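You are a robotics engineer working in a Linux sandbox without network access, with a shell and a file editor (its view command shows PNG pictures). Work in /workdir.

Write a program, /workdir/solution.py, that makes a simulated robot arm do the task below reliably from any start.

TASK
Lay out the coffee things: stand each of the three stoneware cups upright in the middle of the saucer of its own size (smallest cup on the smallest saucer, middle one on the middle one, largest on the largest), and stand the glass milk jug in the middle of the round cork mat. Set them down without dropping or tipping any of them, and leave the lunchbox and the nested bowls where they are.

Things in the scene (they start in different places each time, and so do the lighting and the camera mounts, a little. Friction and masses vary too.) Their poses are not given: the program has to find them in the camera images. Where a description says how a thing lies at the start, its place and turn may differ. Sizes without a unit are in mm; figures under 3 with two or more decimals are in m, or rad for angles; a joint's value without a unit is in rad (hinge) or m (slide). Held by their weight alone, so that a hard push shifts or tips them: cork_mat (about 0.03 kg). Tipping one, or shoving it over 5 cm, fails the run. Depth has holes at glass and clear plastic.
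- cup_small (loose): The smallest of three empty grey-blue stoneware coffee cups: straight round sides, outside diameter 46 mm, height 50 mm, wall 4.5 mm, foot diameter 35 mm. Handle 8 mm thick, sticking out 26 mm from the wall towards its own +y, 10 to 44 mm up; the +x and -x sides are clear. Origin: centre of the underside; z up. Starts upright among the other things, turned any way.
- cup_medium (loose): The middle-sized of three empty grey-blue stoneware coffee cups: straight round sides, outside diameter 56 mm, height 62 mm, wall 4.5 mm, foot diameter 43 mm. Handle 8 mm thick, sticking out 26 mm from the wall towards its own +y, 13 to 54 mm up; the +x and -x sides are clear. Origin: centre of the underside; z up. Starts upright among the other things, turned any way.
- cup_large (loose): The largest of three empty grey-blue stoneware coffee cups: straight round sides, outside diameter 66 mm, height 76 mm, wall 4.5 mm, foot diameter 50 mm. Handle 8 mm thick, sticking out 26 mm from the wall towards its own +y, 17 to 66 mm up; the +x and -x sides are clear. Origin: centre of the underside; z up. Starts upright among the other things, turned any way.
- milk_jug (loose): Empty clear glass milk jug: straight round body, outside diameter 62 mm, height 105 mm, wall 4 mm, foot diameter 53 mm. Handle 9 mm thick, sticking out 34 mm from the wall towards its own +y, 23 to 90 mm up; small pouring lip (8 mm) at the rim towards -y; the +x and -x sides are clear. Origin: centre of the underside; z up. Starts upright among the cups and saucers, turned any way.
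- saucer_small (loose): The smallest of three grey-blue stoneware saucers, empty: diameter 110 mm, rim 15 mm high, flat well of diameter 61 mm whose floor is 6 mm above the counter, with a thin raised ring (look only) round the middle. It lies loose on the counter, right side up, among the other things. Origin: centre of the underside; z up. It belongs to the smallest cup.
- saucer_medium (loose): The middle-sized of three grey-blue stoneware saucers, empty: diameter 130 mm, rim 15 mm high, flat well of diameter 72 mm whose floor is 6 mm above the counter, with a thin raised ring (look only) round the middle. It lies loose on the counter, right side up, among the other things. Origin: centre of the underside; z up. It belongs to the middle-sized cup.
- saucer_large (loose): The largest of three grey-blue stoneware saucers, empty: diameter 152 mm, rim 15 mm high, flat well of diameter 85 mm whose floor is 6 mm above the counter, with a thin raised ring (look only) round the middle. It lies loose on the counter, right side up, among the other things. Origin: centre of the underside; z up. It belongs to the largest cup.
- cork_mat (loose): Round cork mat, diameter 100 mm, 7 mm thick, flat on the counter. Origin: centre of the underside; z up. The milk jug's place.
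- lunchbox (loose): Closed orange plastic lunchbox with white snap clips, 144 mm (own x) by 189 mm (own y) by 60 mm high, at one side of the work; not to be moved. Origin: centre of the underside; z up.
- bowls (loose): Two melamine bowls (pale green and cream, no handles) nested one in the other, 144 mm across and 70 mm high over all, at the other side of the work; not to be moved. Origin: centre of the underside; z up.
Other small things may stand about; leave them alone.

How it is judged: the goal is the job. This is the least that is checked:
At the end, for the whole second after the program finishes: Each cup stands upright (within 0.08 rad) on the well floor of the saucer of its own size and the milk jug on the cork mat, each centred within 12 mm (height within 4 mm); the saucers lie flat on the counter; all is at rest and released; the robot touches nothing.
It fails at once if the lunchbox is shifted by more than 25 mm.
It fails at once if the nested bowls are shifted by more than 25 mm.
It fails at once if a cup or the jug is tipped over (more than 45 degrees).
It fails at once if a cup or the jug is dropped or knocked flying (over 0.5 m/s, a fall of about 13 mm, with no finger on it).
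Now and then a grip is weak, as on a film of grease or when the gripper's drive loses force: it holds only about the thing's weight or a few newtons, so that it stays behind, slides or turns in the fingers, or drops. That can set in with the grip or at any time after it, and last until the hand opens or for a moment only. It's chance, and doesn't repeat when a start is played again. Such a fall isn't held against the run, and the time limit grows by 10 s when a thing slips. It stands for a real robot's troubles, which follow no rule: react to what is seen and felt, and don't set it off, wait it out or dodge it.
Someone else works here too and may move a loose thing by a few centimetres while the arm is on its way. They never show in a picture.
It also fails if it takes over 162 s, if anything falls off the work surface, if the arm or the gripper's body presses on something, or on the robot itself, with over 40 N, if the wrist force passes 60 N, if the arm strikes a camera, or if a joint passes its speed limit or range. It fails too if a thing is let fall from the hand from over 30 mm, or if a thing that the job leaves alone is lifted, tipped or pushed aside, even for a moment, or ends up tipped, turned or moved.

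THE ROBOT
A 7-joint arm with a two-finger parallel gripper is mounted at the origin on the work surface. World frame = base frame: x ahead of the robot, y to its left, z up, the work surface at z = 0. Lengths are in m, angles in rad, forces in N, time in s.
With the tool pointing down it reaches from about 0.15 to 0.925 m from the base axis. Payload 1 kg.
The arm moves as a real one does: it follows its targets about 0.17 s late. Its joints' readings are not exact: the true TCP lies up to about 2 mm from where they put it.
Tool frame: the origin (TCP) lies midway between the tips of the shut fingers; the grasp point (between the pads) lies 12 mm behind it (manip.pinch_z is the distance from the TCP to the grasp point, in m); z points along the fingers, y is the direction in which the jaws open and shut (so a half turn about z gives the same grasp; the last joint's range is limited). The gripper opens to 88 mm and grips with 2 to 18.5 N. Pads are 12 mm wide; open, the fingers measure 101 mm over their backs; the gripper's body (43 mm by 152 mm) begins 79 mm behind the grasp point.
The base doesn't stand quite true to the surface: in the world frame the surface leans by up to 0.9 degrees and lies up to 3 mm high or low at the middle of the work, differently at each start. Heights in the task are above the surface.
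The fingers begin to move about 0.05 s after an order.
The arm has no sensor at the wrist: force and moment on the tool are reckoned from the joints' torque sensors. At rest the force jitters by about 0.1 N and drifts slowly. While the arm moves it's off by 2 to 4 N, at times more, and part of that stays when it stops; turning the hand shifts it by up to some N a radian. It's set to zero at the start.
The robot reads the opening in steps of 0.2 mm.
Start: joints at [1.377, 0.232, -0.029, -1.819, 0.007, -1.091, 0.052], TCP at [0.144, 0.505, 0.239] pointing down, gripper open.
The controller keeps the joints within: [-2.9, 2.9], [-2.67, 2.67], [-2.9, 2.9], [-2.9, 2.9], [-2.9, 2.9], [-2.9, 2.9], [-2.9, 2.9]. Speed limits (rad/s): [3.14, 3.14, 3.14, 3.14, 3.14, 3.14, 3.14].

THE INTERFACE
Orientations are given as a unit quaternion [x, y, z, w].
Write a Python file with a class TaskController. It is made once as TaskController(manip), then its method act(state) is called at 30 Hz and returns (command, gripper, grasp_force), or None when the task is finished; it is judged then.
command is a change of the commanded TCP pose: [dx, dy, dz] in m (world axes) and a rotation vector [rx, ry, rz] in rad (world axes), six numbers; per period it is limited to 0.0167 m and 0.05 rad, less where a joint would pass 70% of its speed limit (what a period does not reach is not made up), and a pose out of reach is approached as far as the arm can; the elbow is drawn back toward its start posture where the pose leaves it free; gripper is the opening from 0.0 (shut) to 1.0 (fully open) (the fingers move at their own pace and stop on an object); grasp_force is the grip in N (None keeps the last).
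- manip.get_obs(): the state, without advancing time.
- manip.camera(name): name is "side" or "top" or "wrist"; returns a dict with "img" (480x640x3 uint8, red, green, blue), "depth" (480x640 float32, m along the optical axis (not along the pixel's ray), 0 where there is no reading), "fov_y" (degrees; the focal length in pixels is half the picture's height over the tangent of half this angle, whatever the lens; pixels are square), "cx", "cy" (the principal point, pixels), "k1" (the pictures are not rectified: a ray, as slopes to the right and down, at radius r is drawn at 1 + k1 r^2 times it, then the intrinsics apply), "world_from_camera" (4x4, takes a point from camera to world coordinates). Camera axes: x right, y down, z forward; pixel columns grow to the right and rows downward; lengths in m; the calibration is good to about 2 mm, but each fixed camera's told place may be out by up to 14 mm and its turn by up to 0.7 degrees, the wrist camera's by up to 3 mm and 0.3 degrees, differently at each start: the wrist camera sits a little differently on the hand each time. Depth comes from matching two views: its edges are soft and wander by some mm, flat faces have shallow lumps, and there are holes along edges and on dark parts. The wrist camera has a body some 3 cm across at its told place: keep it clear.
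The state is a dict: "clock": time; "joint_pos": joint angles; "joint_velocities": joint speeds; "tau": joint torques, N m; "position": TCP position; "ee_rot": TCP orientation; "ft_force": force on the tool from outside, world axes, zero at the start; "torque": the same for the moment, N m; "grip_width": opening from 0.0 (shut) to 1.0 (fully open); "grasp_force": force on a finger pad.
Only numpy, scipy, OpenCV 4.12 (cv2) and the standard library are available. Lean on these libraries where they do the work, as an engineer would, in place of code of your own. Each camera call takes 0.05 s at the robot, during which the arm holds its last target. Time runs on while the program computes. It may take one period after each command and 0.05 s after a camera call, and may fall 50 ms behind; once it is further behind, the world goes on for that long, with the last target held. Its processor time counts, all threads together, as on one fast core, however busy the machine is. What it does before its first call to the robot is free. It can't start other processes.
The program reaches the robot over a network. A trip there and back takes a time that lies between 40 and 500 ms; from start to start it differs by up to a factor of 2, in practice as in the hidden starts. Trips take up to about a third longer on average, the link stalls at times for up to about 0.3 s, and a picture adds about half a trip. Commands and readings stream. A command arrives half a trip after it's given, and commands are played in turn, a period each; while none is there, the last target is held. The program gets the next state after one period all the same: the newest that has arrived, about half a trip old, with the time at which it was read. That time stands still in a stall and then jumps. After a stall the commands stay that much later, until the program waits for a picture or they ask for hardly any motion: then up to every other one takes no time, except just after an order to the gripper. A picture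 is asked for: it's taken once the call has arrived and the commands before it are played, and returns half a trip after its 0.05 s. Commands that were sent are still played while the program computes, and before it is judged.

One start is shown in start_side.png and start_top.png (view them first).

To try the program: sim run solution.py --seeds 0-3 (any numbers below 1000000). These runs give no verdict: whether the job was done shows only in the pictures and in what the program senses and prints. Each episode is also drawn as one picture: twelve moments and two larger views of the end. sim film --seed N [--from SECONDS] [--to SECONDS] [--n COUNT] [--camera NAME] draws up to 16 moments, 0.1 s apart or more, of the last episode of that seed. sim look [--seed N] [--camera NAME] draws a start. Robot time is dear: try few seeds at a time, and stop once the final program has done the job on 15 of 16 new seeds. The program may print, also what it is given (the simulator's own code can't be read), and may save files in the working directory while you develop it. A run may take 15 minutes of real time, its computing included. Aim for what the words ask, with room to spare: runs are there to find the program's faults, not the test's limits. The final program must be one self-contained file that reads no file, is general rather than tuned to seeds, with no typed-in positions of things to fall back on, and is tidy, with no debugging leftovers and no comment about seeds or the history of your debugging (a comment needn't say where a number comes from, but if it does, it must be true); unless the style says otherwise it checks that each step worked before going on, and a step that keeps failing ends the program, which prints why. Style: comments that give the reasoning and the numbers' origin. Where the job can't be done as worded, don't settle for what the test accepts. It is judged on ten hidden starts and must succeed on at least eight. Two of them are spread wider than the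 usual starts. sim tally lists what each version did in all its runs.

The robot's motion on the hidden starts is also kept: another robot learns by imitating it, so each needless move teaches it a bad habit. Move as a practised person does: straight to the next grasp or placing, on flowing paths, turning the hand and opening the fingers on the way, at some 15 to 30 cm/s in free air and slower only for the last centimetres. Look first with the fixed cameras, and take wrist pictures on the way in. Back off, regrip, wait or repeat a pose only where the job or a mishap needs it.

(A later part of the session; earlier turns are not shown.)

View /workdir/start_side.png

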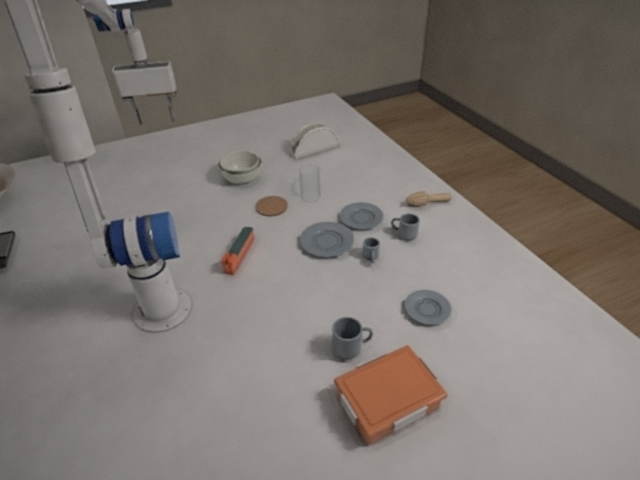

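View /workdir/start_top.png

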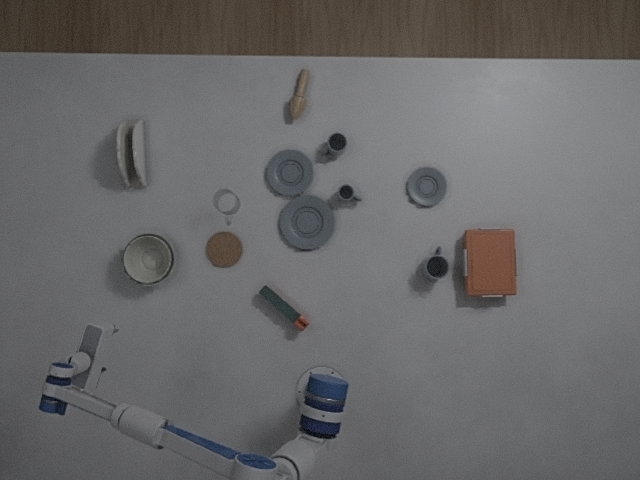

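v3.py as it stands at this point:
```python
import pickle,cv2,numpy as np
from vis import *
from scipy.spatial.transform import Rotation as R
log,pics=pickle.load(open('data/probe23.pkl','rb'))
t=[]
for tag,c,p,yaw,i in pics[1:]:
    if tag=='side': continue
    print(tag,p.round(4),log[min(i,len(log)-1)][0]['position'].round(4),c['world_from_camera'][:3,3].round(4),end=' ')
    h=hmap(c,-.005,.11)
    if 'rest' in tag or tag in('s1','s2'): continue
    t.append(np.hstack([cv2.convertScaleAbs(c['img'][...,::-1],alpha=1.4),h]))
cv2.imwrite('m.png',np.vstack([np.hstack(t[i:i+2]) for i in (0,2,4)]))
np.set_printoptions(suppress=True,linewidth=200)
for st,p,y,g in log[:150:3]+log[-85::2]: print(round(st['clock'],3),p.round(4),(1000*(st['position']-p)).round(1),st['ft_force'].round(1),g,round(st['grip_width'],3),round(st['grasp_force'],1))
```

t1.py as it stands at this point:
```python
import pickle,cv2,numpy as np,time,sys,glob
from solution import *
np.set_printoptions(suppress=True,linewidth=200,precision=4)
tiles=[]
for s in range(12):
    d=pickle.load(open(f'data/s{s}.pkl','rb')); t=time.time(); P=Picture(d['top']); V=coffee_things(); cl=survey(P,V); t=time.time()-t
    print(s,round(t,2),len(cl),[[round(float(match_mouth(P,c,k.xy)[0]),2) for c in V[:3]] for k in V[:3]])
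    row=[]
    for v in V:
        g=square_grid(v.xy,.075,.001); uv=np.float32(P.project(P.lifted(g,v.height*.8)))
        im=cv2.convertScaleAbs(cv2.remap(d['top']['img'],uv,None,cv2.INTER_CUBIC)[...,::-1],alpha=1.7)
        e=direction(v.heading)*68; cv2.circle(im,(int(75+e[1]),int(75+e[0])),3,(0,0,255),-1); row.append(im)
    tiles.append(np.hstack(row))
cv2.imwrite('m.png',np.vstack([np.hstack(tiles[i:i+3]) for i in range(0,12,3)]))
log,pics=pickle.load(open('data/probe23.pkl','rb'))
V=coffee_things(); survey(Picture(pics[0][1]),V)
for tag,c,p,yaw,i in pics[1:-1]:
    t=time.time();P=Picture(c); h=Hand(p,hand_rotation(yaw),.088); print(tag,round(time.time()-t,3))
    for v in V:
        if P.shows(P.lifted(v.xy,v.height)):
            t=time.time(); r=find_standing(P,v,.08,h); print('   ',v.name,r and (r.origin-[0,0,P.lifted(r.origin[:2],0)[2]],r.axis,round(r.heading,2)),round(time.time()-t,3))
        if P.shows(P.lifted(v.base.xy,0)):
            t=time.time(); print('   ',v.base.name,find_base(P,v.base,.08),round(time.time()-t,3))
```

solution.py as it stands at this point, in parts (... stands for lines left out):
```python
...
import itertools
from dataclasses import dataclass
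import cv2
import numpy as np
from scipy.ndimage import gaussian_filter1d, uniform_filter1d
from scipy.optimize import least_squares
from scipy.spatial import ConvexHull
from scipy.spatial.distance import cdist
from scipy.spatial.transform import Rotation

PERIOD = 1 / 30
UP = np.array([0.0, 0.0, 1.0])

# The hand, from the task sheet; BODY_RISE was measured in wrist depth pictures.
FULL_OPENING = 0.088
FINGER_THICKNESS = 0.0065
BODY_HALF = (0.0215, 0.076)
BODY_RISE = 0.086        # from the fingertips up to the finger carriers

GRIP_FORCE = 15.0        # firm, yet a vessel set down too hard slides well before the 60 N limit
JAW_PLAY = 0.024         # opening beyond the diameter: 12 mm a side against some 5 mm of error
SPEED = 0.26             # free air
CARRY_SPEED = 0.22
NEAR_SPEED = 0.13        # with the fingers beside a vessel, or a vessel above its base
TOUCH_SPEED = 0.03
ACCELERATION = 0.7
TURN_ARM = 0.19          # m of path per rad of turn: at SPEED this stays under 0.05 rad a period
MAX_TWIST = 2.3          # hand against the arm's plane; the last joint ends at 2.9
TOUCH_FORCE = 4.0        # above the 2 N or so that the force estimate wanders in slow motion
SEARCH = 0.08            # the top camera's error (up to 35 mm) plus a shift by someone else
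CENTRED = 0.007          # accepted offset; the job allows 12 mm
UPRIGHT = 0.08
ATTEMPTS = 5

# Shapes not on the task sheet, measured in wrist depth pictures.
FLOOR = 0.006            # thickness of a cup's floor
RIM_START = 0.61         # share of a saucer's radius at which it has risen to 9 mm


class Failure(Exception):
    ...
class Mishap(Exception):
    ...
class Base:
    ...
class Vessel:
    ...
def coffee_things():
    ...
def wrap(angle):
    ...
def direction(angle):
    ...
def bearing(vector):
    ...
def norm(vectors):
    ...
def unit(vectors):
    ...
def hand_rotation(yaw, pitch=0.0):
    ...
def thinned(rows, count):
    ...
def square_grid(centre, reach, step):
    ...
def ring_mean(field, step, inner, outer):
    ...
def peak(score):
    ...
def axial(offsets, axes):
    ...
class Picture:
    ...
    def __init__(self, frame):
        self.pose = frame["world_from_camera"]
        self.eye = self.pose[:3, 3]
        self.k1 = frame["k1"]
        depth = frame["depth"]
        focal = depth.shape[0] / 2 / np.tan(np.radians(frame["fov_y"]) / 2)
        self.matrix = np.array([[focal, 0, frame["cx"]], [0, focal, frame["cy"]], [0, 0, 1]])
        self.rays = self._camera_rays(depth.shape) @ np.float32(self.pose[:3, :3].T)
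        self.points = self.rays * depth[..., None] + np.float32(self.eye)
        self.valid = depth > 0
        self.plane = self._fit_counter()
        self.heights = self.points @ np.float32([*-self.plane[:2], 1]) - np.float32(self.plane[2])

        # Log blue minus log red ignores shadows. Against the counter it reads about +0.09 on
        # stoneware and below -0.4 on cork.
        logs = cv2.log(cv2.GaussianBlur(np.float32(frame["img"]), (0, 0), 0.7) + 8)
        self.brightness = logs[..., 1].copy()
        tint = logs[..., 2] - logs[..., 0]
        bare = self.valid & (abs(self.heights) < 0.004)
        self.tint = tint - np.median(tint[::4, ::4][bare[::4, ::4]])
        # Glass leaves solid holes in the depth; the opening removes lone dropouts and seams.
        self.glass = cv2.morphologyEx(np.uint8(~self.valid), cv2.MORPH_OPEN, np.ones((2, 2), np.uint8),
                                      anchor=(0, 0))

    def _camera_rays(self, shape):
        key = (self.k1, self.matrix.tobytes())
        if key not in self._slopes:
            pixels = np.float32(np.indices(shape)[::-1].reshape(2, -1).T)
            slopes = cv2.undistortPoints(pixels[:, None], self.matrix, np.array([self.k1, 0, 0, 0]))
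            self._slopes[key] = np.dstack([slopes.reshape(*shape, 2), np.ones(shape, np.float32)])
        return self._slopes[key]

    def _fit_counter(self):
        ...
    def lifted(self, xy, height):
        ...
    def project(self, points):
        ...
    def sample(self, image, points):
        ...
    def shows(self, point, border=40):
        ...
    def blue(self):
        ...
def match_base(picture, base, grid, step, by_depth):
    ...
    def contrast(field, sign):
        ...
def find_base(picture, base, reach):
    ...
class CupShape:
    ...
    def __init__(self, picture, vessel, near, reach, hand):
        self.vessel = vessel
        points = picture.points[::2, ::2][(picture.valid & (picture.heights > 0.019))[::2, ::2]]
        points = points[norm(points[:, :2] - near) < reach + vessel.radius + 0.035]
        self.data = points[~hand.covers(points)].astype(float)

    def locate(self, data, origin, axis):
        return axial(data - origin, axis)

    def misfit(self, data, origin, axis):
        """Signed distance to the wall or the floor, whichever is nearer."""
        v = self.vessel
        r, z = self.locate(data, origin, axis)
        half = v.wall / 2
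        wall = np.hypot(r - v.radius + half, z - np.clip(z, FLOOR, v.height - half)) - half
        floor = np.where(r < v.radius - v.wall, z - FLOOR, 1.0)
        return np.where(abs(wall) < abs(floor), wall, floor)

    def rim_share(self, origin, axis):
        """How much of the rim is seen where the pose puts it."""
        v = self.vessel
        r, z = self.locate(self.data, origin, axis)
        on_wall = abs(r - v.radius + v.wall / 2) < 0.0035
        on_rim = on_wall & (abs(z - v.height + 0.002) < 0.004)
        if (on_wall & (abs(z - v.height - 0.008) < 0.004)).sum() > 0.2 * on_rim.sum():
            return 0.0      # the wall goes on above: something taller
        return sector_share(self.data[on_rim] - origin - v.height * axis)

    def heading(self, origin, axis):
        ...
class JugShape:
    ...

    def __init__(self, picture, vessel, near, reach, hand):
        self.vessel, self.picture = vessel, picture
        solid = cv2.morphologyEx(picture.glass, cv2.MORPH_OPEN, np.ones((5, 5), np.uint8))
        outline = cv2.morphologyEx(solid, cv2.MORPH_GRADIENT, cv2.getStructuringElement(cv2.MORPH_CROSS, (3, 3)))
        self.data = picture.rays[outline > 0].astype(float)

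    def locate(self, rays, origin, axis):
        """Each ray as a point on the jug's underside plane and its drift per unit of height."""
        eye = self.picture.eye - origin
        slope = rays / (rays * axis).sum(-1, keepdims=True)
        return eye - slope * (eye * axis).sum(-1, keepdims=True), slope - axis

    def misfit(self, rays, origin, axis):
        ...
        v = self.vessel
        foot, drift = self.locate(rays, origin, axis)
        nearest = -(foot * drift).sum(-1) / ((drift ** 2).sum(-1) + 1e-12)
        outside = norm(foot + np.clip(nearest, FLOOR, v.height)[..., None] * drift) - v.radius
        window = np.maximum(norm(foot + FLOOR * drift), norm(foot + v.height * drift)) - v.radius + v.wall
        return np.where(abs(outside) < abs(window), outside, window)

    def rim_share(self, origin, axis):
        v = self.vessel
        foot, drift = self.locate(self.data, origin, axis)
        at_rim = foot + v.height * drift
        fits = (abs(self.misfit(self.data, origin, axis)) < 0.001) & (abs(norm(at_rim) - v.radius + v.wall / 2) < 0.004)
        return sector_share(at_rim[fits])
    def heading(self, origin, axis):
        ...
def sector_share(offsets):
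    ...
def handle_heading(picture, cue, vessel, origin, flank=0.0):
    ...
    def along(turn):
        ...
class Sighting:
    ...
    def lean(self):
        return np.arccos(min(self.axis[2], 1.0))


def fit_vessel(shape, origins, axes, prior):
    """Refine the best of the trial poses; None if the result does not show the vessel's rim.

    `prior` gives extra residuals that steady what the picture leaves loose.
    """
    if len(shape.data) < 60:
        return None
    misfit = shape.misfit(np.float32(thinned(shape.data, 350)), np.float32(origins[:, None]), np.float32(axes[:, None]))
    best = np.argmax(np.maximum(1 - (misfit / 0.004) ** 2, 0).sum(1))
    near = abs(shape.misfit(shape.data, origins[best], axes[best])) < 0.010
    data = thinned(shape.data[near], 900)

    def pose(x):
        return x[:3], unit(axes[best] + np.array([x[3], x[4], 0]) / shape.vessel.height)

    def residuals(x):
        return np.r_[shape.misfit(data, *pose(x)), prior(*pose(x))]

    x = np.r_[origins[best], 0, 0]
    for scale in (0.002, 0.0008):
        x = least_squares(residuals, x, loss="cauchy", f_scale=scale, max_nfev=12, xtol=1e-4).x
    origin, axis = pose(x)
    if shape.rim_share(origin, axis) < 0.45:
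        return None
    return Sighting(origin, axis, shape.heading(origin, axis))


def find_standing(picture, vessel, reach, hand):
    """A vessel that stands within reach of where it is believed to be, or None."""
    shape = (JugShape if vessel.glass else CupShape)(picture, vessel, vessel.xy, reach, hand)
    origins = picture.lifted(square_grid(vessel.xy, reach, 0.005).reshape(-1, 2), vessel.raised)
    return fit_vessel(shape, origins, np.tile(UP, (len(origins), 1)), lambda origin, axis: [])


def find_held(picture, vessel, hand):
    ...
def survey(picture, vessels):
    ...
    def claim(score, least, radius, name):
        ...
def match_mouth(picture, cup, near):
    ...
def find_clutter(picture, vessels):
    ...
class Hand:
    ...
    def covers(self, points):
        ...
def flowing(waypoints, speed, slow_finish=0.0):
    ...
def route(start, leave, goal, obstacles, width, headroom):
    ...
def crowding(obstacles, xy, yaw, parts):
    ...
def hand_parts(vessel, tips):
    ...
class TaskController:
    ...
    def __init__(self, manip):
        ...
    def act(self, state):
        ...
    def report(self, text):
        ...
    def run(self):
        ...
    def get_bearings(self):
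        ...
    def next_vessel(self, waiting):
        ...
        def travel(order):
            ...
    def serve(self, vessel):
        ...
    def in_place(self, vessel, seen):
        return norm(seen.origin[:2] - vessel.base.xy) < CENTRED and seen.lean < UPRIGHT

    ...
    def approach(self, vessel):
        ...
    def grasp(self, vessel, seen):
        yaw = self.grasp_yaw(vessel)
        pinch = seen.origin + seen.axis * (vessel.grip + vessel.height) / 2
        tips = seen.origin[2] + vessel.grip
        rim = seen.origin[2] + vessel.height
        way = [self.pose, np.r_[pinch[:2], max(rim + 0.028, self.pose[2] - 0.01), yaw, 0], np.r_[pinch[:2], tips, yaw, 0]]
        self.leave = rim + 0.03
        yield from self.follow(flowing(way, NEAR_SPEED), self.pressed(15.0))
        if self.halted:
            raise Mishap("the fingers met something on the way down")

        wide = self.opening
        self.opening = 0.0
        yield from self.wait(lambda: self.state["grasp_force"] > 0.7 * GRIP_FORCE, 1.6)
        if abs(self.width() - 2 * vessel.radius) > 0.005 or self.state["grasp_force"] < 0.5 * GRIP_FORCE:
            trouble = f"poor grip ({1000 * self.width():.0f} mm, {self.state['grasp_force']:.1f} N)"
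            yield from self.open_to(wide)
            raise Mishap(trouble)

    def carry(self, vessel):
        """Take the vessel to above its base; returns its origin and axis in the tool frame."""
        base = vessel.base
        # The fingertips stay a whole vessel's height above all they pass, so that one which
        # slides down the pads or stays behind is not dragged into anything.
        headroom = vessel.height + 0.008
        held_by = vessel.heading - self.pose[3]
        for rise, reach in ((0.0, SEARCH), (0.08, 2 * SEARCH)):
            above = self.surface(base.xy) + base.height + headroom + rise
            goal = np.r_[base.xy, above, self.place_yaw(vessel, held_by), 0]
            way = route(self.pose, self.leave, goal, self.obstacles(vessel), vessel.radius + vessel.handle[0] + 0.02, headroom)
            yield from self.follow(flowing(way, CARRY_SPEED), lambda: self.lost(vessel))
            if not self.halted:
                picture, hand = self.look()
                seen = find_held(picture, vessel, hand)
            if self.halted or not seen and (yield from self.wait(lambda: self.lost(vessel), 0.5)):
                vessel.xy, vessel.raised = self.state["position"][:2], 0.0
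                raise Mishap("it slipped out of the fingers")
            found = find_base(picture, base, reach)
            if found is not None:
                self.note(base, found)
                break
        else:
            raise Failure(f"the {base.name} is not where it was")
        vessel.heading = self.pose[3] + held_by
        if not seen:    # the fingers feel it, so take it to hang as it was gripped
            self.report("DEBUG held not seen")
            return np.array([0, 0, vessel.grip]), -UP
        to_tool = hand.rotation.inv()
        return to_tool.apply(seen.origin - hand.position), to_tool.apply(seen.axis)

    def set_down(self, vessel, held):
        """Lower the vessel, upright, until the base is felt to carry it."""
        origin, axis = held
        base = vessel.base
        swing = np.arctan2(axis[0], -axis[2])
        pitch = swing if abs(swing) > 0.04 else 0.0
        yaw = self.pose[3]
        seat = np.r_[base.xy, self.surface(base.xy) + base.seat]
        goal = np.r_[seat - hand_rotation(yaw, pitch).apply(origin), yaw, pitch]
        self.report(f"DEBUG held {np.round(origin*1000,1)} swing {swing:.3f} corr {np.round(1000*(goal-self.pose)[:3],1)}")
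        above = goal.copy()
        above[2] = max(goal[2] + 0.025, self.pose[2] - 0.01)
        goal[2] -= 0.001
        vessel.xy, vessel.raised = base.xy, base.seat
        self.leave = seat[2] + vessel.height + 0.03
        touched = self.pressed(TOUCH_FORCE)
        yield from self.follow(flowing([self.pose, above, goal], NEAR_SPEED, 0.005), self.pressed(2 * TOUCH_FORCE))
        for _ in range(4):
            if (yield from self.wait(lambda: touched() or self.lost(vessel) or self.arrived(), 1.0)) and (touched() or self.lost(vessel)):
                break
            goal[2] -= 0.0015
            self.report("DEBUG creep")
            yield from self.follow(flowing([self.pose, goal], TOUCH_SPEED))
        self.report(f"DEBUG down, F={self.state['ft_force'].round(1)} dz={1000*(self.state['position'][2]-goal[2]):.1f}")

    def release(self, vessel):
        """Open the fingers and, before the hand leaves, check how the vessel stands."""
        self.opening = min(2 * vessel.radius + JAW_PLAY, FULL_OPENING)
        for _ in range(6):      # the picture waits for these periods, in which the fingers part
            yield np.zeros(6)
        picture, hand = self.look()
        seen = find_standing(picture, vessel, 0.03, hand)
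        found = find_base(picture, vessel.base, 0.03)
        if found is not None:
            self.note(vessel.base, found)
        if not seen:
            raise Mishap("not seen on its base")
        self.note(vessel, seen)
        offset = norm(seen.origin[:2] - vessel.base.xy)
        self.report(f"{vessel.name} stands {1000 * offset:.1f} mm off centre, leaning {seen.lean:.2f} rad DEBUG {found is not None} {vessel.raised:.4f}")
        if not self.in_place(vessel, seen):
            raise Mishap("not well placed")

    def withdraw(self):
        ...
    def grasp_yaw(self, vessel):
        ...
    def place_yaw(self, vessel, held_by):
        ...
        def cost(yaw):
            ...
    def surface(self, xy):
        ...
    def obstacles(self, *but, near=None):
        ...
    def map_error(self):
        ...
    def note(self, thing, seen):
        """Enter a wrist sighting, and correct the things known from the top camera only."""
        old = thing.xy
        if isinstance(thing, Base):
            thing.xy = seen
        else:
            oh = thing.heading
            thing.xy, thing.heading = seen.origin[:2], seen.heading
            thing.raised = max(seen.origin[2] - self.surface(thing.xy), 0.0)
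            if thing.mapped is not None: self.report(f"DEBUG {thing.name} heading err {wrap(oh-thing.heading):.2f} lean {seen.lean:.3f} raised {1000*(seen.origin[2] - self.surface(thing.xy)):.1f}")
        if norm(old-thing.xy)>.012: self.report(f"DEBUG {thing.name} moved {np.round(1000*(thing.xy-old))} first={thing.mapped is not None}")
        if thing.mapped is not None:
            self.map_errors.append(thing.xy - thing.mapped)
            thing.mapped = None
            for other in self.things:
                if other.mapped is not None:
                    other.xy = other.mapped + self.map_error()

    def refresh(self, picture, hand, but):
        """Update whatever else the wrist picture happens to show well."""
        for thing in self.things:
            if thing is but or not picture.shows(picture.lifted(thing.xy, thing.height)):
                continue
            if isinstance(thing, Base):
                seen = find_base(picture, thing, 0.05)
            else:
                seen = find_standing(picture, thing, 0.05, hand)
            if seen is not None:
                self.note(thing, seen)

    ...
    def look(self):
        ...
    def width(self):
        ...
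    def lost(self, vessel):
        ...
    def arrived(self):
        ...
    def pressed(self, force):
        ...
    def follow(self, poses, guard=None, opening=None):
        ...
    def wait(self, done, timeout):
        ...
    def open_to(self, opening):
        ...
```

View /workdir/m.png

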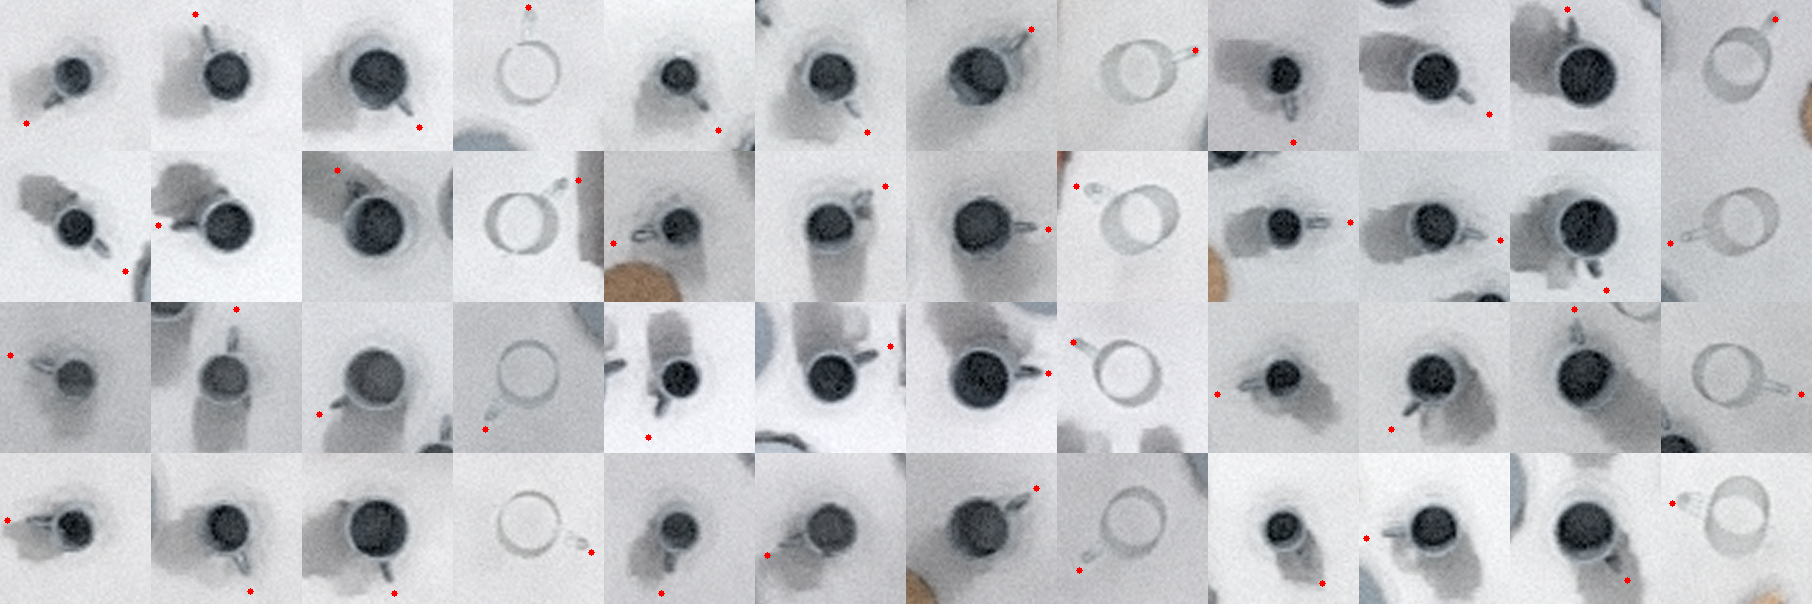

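```bash
cd /workdir; python3 - <<'E'
import re
s=open('solution.py').read()
a=s.index("        # Glass leaves solid"); b=s.index("    def _camera_rays")
s=s[:a]+"        self.glass = np.uint8(~self.valid)      # glass leaves solid holes in the depth\n\n"+s[b:]
s=s.replace("thinned(shape.data, 350)","thinned(shape.data, 250)")
open('solution.py','w').write(s)
E
cat > t2.py <<'E'
import pickle,cv2,numpy as np
from solution import *
log,pics=pickle.load(open('data/probe23.pkl','rb'))
V=coffee_things(); survey(Picture(pics[0][1]),V); v=V[3]
tag,c,p,yaw,i=[p for p in pics if p[0]=='jug_rest'][0]
P=Picture(c); h=Hand(p,hand_rotation(yaw),.088); r=find_standing(P,v,.08,h); print(r,P.lifted(r.origin[:2],0))
im=c['img'][...,::-1].copy(); im=cv2.convertScaleAbs(im,alpha=1.3); im[P.glass>0]//=2
im=cv2.resize(im,None,fx=5,fy=5,interpolation=cv2.INTER_NEAREST)
o=P.lifted(r.origin[:2],0)
for R,z,col in ((.031,.105,(0,0,255)),(.027,.105,(0,0,255)),(.031,.006,(0,255,0)),(.027,.006,(0,255,0)),(.0265,0,(255,0,0))):
    a=np.linspace(0,6.3,200); q=o+np.c_[direction(a)*R,a*0+z]; cv2.polylines(im,[np.int32(P.project(q)*5+2.5)],1,col)
cv2.imwrite('m.png',im[650:1650,1300:2400])
E
python3 t2.py
```

View /workdir/m.png

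```text
Sighting(origin=array([0.50568529, 0.00146554, 0.00191372]), axis=array([ 4.06050493e-03, -5.75379194e-04,  9.99991591e-01]), heading=np.float64(5.550147021341968)) [0.50568529 0.00146554 0.00481873]
```

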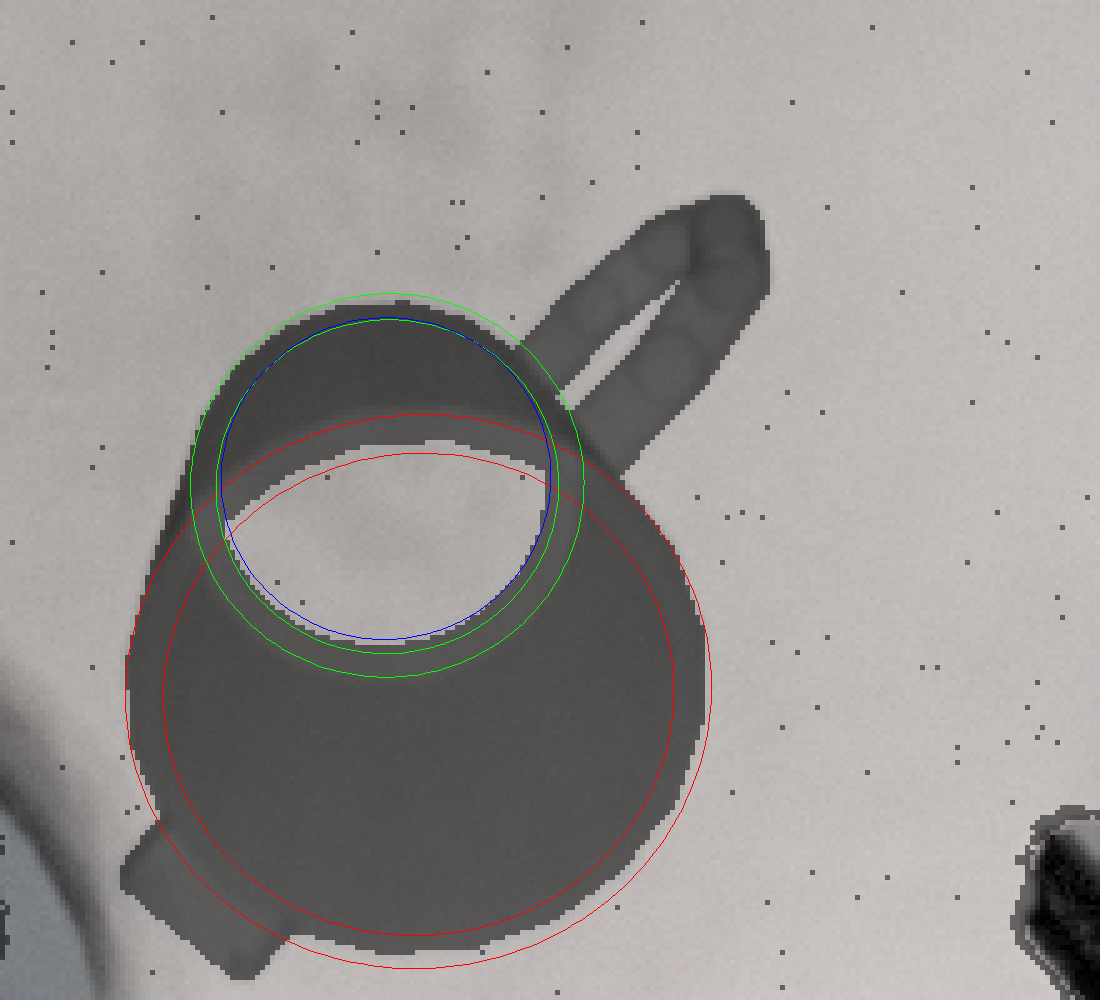

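```bash
cd /workdir; python3 - <<'E'
s=open('solution.py').read()
def rep(a,b):
    global s
    assert s.count(a)==1,a
    s=s.replace(a,b)
rep('''        points = picture.points[::2, ::2][(picture.valid & (picture.heights > 0.019))[::2, ::2]]
        points = points[norm(points[:, :2] - near) < reach + vessel.radius + 0.035]
        self.data = points[~hand.covers(points)].astype(float)

    def locate(self, data, origin, axis):
        return axial(data - origin, axis)
''','''        points, heights = picture.points[::2, ::2], picture.heights[::2, ::2]
        keep = picture.valid[::2, ::2] & (heights > 0.003) & (norm(points[..., :2] - near) < reach + vessel.radius + 0.035)
        keep[keep] = ~hand.covers(points[keep])
        # Below 19 mm the saucers would confuse the search; the fit takes the cup's floor from there.
        self.data = points[keep & (heights > 0.019)].astype(float)
        self.low = points[keep & (heights <= 0.019)].astype(float)

    def locate(self, data, origin, axis):
        return axial(data - origin, axis)

    def near(self, origin, axis):
        inside = self.locate(self.low, origin, axis)[0] < self.vessel.radius - 0.008
        return np.vstack([self.data[abs(self.misfit(self.data, origin, axis)) < 0.010], self.low[inside]])
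''')
rep('''    def locate(self, rays, origin, axis):''','''    def near(self, origin, axis):
        return self.data[abs(self.misfit(self.data, origin, axis)) < 0.010]

    def locate(self, rays, origin, axis):''')
rep('''    near = abs(shape.misfit(shape.data, origins[best], axes[best])) < 0.010
    data = thinned(shape.data[near], 900)
''','''    data = thinned(shape.near(origins[best], axes[best]), 1200)
''')
rep('''    return Sighting(origin, axis, shape.heading(origin, axis))
''','''    heading = shape.heading(origin, axis)
    if shape.vessel.name: DBG.append((shape.vessel.name, axis.round(3), round(shape.rim_share(origin, axis),2)))
    return Sighting(origin, axis, heading)
''')
rep("PERIOD = 1 / 30\n","DBG = []\nPERIOD = 1 / 30\n")
rep('''    return fit_vessel(shape, origins, np.tile(UP, (len(origins), 1)), lambda origin, axis: [])
''','''    seen = fit_vessel(shape, origins, np.tile(UP, (len(origins), 1)), lambda origin, axis: [])
    if seen and seen.lean < LEAN_NOISE:
        seen.straighten(UP, vessel)
    return seen
''')
rep('''        return np.arccos(min(self.axis[2], 1.0))
''','''        return np.arccos(min(self.axis[2], 1.0))

    def straighten(self, axis, vessel):
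        """Turn it about its upper part, which the picture pins down best."""
        self.origin = self.origin + 0.7 * vessel.height * (self.axis - axis)
        self.axis = axis
''')
rep("UPRIGHT = 0.08\n","LEAN_NOISE = 0.08\nHEIGHT_NOISE = 0.004\n")
rep("seen.lean < UPRIGHT","seen.lean < LEAN_NOISE")
rep('''        tips = seen.origin[2] + vessel.grip
        rim = seen.origin[2] + vessel.height
''','''        foot = self.surface(vessel.xy) + vessel.raised
        tips, rim = foot + vessel.grip, foot + vessel.height
''')
rep('''        to_tool = hand.rotation.inv()
        return to_tool.apply(seen.origin - hand.position), to_tool.apply(seen.axis)
''','''        to_tool = hand.rotation.inv()
        self.report(f"DEBUG raw held {np.round(1000*to_tool.apply(seen.origin - hand.position)-[0,0,1000*vessel.grip],1)} {to_tool.apply(seen.axis).round(3)} {DBG[-1][2]}")
        if seen.lean < LEAN_NOISE:
            seen.straighten(UP, vessel)
        origin = to_tool.apply(seen.origin - hand.position)
        if seen.lean < LEAN_NOISE and abs(origin[2] - vessel.grip) < HEIGHT_NOISE:
            origin[2] = vessel.grip
        return origin, to_tool.apply(seen.axis)
''')
rep('''        swing = np.arctan2(axis[0], -axis[2])
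        pitch = swing if abs(swing) > 0.04 else 0.0
''','''        pitch = swing = np.arctan2(-axis[0], -axis[2])
''')
rep('''            thing.raised = max(seen.origin[2] - self.surface(thing.xy), 0.0)
''','''            measured = seen.origin[2] - self.surface(thing.xy)
            known = max(v.base.seat * (norm(thing.xy - v.base.xy) < v.base.radius) for v in self.vessels)
            thing.raised = known if abs(measured - known) < 1.5 * HEIGHT_NOISE else measured
''')
rep('''                seen = find_standing(picture, thing, 0.05, hand)
''','''                seen = find_standing(picture, thing, 0.05, hand)
                if seen:    # from the side the handle may be hidden
                    seen.heading = thing.heading
''')
rep("DEBUG {found is not None} {vessel.raised:.4f}","DEBUG {found is not None} {1000*(seen.origin[2]-self.surface(vessel.xy)):.1f} {DBG[-1][1:]}")
rep('''        above = goal.copy()
''','''        assert hand_rotation(yaw, pitch).apply(axis)[2] > 0.995
        above = goal.copy()
''')
open('solution.py','w').write(s)
E
cat > dev.py <<'E'
import sys; sys.path.insert(0,'/workdir')
import numpy as np,pickle,solution,traceback
class M:
    def __init__(s,m,o): s.m=m; s.o=o; s.pinch_z=m.pinch_z
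    def get_obs(s): return s.m.get_obs()
    def camera(s,n):
        c=s.m.camera(n); s.o.pics.append((n,c,len(s.o.log))); return c
class TaskController:
    def __init__(s,m):
        s.log=[]; s.pics=[]; s.c=solution.TaskController(M(m,s))
    def act(s,st):
        try: r=s.c.act(st)
        except Exception: traceback.print_exc(file=sys.stdout); r=None
        if r is None:
            f='/workdir/data/r_%d.pkl'%(int(s.pics[0][1]['img'].sum())%100000); print('LOG',f)
            pickle.dump((s.log,s.pics),open(f,'wb'))
        else: s.log.append((dict(st),s.c.pose.copy(),r[1]))
        return r
E
cat > r.sh <<'E'
#!/bin/bash
sim run dev.py --seeds $1 > last.log 2>&1
awk '/^seed [0-9]+:/{s=$2; sub(":","",s)} /LOG/{print $2, "data/r" s ".pkl"}' last.log | while read a b; do mv $a $b; done
cat last.log >> all.log; grep -v LOG last.log
E
chmod +x r.sh; OPENBLAS_NUM_THREADS=1 python3 t1.py | grep -E "cup|jug" | sed 's/array//g'; python3 -c "
from solution import *
a=np.array([.3,0,-.954]); print(hand_rotation(1,np.arctan2(-a[0],-a[2])).apply(a))"
```

```text
    small cup (([0.6739, 0.0016, 0.0024]), ([ 0.0511, -0.1228,  0.9911]), np.float64(4.29)) 0.036
jug 0.01
    medium cup (([ 0.4587, -0.1608, -0.0006]), ([0., 0., 1.]), np.float64(2.93)) 0.027
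    jug (([ 0.5061,  0.0017, -0.0024]), ([0., 0., 1.]), np.float64(5.5)) 0.075
jug_rest 0.012
    medium cup (([ 0.4589, -0.1608, -0.0006]), ([0., 0., 1.]), np.float64(1.94)) 0.022
    jug (([ 0.506 ,  0.0017, -0.0029]), ([0., 0., 1.]), np.float64(5.5)) 0.057
    small cup (([ 0.6737, -0.005 , -0.0001]), ([0., 0., 1.]), np.float64(4.4)) 0.023
    small cup (([ 0.674 , -0.005 , -0.0001]), ([0., 0., 1.]), np.float64(4.4)) 0.024
    medium cup (([ 0.4608, -0.1597, -0.0002]), ([0., 0., 1.]), np.float64(2.98)) 0.026
    large cup (([ 0.3753, -0.218 ,  0.0029]), ([0., 0., 1.]), np.float64(5.18)) 0.037
    jug None 0.053
    medium cup (([ 0.4611, -0.16  ,  0.0001]), ([0., 0., 1.]), np.float64(2.98)) 0.025
    large cup (([ 0.3734, -0.2159, -0.0004]), ([0., 0., 1.]), np.float64(5.18)) 0.035
    medium cup (([ 0.4613, -0.1601,  0.    ]), ([0., 0., 1.]), np.float64(2.98)) 0.028
    large cup (([ 0.3712, -0.22  ,  0.    ]), ([0., 0., 1.]), np.float64(5.24)) 0.035
    medium cup (([ 0.4612, -0.1598,  0.0001]), ([0., 0., 1.]), np.float64(3.04)) 0.027
    large cup (([ 0.3756, -0.2203,  0.0004]), ([0., 0., 1.]), np.float64(5.18)) 0.032
    large cup (([ 0.3692, -0.2205,  0.0001]), ([0., 0., 1.]), np.float64(5.24)) 0.024
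[0.3092511  0.48163006 0.82006844]
```

```bash
cd /workdir; python3 - <<'E'
s=open('solution.py').read()
def rep(a,b):
    global s
    assert s.count(a)==1,a
    s=s.replace(a,b)
rep("np.arctan2(-axis[0], -axis[2])","np.arctan2(axis[0], -axis[2])")
a=s.index('        """Signed distance to the wall or'); b=s.index("    def rim_share")
s=s[:a]+'''        """Distance to the rim, the floor or that face of the wall which looks at the camera."""
        v = self.vessel
        r, z = self.locate(data, origin, axis)
        outward = data - origin - z[..., None] * axis
        outer = ((self.eye - data) * outward).sum(-1) > 0
        wall = np.hypot(r - np.where(outer, v.radius, v.radius - v.wall), z - np.clip(z, FLOOR, v.height))
        rim = np.hypot(r - np.clip(r, v.radius - v.wall, v.radius), z - v.height)
        floor = np.where(r < v.radius - v.wall, abs(z - FLOOR), 1.0)
        return np.minimum(np.minimum(wall, rim), floor)

'''+s[b:]
rep("        self.vessel = vessel\n","        self.vessel, self.eye = vessel, np.float32(picture.eye)\n")
rep("    if seen and seen.lean < LEAN_NOISE:\n","    if seen: DBG.append(seen.axis.round(3))\n    if seen and seen.lean < LEAN_NOISE:\n")
s=s.replace("{DBG[-1][1:]}","{DBG[-2][1:]}")
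open('solution.py','w').write(s)
E
sed -i 's/r.axis,round/__import__("solution").DBG[-1],round/' t1.py; OPENBLAS_NUM_THREADS=1 python3 t1.py | grep -E "cup|jug" | sed 's/array//g'
```

```text
    small cup (([ 0.6721, -0.0057, -0.001 ]), ([ 0.025, -0.007,  1.   ]), np.float64(4.4)) 0.039
jug 0.009
    medium cup (([ 0.4587, -0.1609, -0.0011]), ([ 0.011, -0.012,  1.   ]), np.float64(2.93)) 0.039
    jug (([ 0.5061,  0.0017, -0.0024]), ([ 0.011, -0.012,  1.   ]), np.float64(5.5)) 0.061
jug_rest 0.01
    medium cup (([ 0.4589, -0.1608, -0.0012]), ([ 0.009, -0.008,  1.   ]), np.float64(1.94)) 0.036
    jug (([ 0.506 ,  0.0017, -0.0029]), ([ 0.004, -0.002,  1.   ]), np.float64(5.5)) 0.056
    small cup (([ 0.6738, -0.0051, -0.0002]), ([ 0.011, -0.016,  1.   ]), np.float64(4.4)) 0.038
    small cup (([ 0.6739, -0.0051, -0.0001]), ([ 0.008, -0.021,  1.   ]), np.float64(4.4)) 0.035
    medium cup (([ 0.4608, -0.1597, -0.0001]), ([0.021, 0.015, 1.   ]), np.float64(2.98)) 0.041
    large cup (([ 0.3708, -0.2199, -0.0009]), ([ 0.016, -0.009,  1.   ]), np.float64(5.29)) 0.038
    jug None 0.052
    medium cup (([ 0.461, -0.16 ,  0.   ]), ([0.004, 0.001, 1.   ]), np.float64(2.98)) 0.037
    large cup (([ 0.3708, -0.2198, -0.0012]), ([ 0.008, -0.024,  1.   ]), np.float64(5.29)) 0.043
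    medium cup (([ 0.4614, -0.1601, -0.0001]), ([ 0.007, -0.005,  1.   ]), np.float64(2.98)) 0.038
    large cup (([ 0.3711, -0.2199, -0.    ]), ([ 0.024, -0.01 ,  1.   ]), np.float64(5.29)) 0.04
    medium cup (([ 0.4612, -0.1598,  0.    ]), ([ 0.03, -0.01,  1.  ]), np.float64(3.04)) 0.04
    large cup (([ 0.3711, -0.2201, -0.0001]), ([ 0.019, -0.008,  1.   ]), np.float64(5.29)) 0.036
    large cup (([ 0.3692, -0.2205, -0.0001]), ([ 0.017, -0.006,  1.   ]), np.float64(5.24)) 0.036
```

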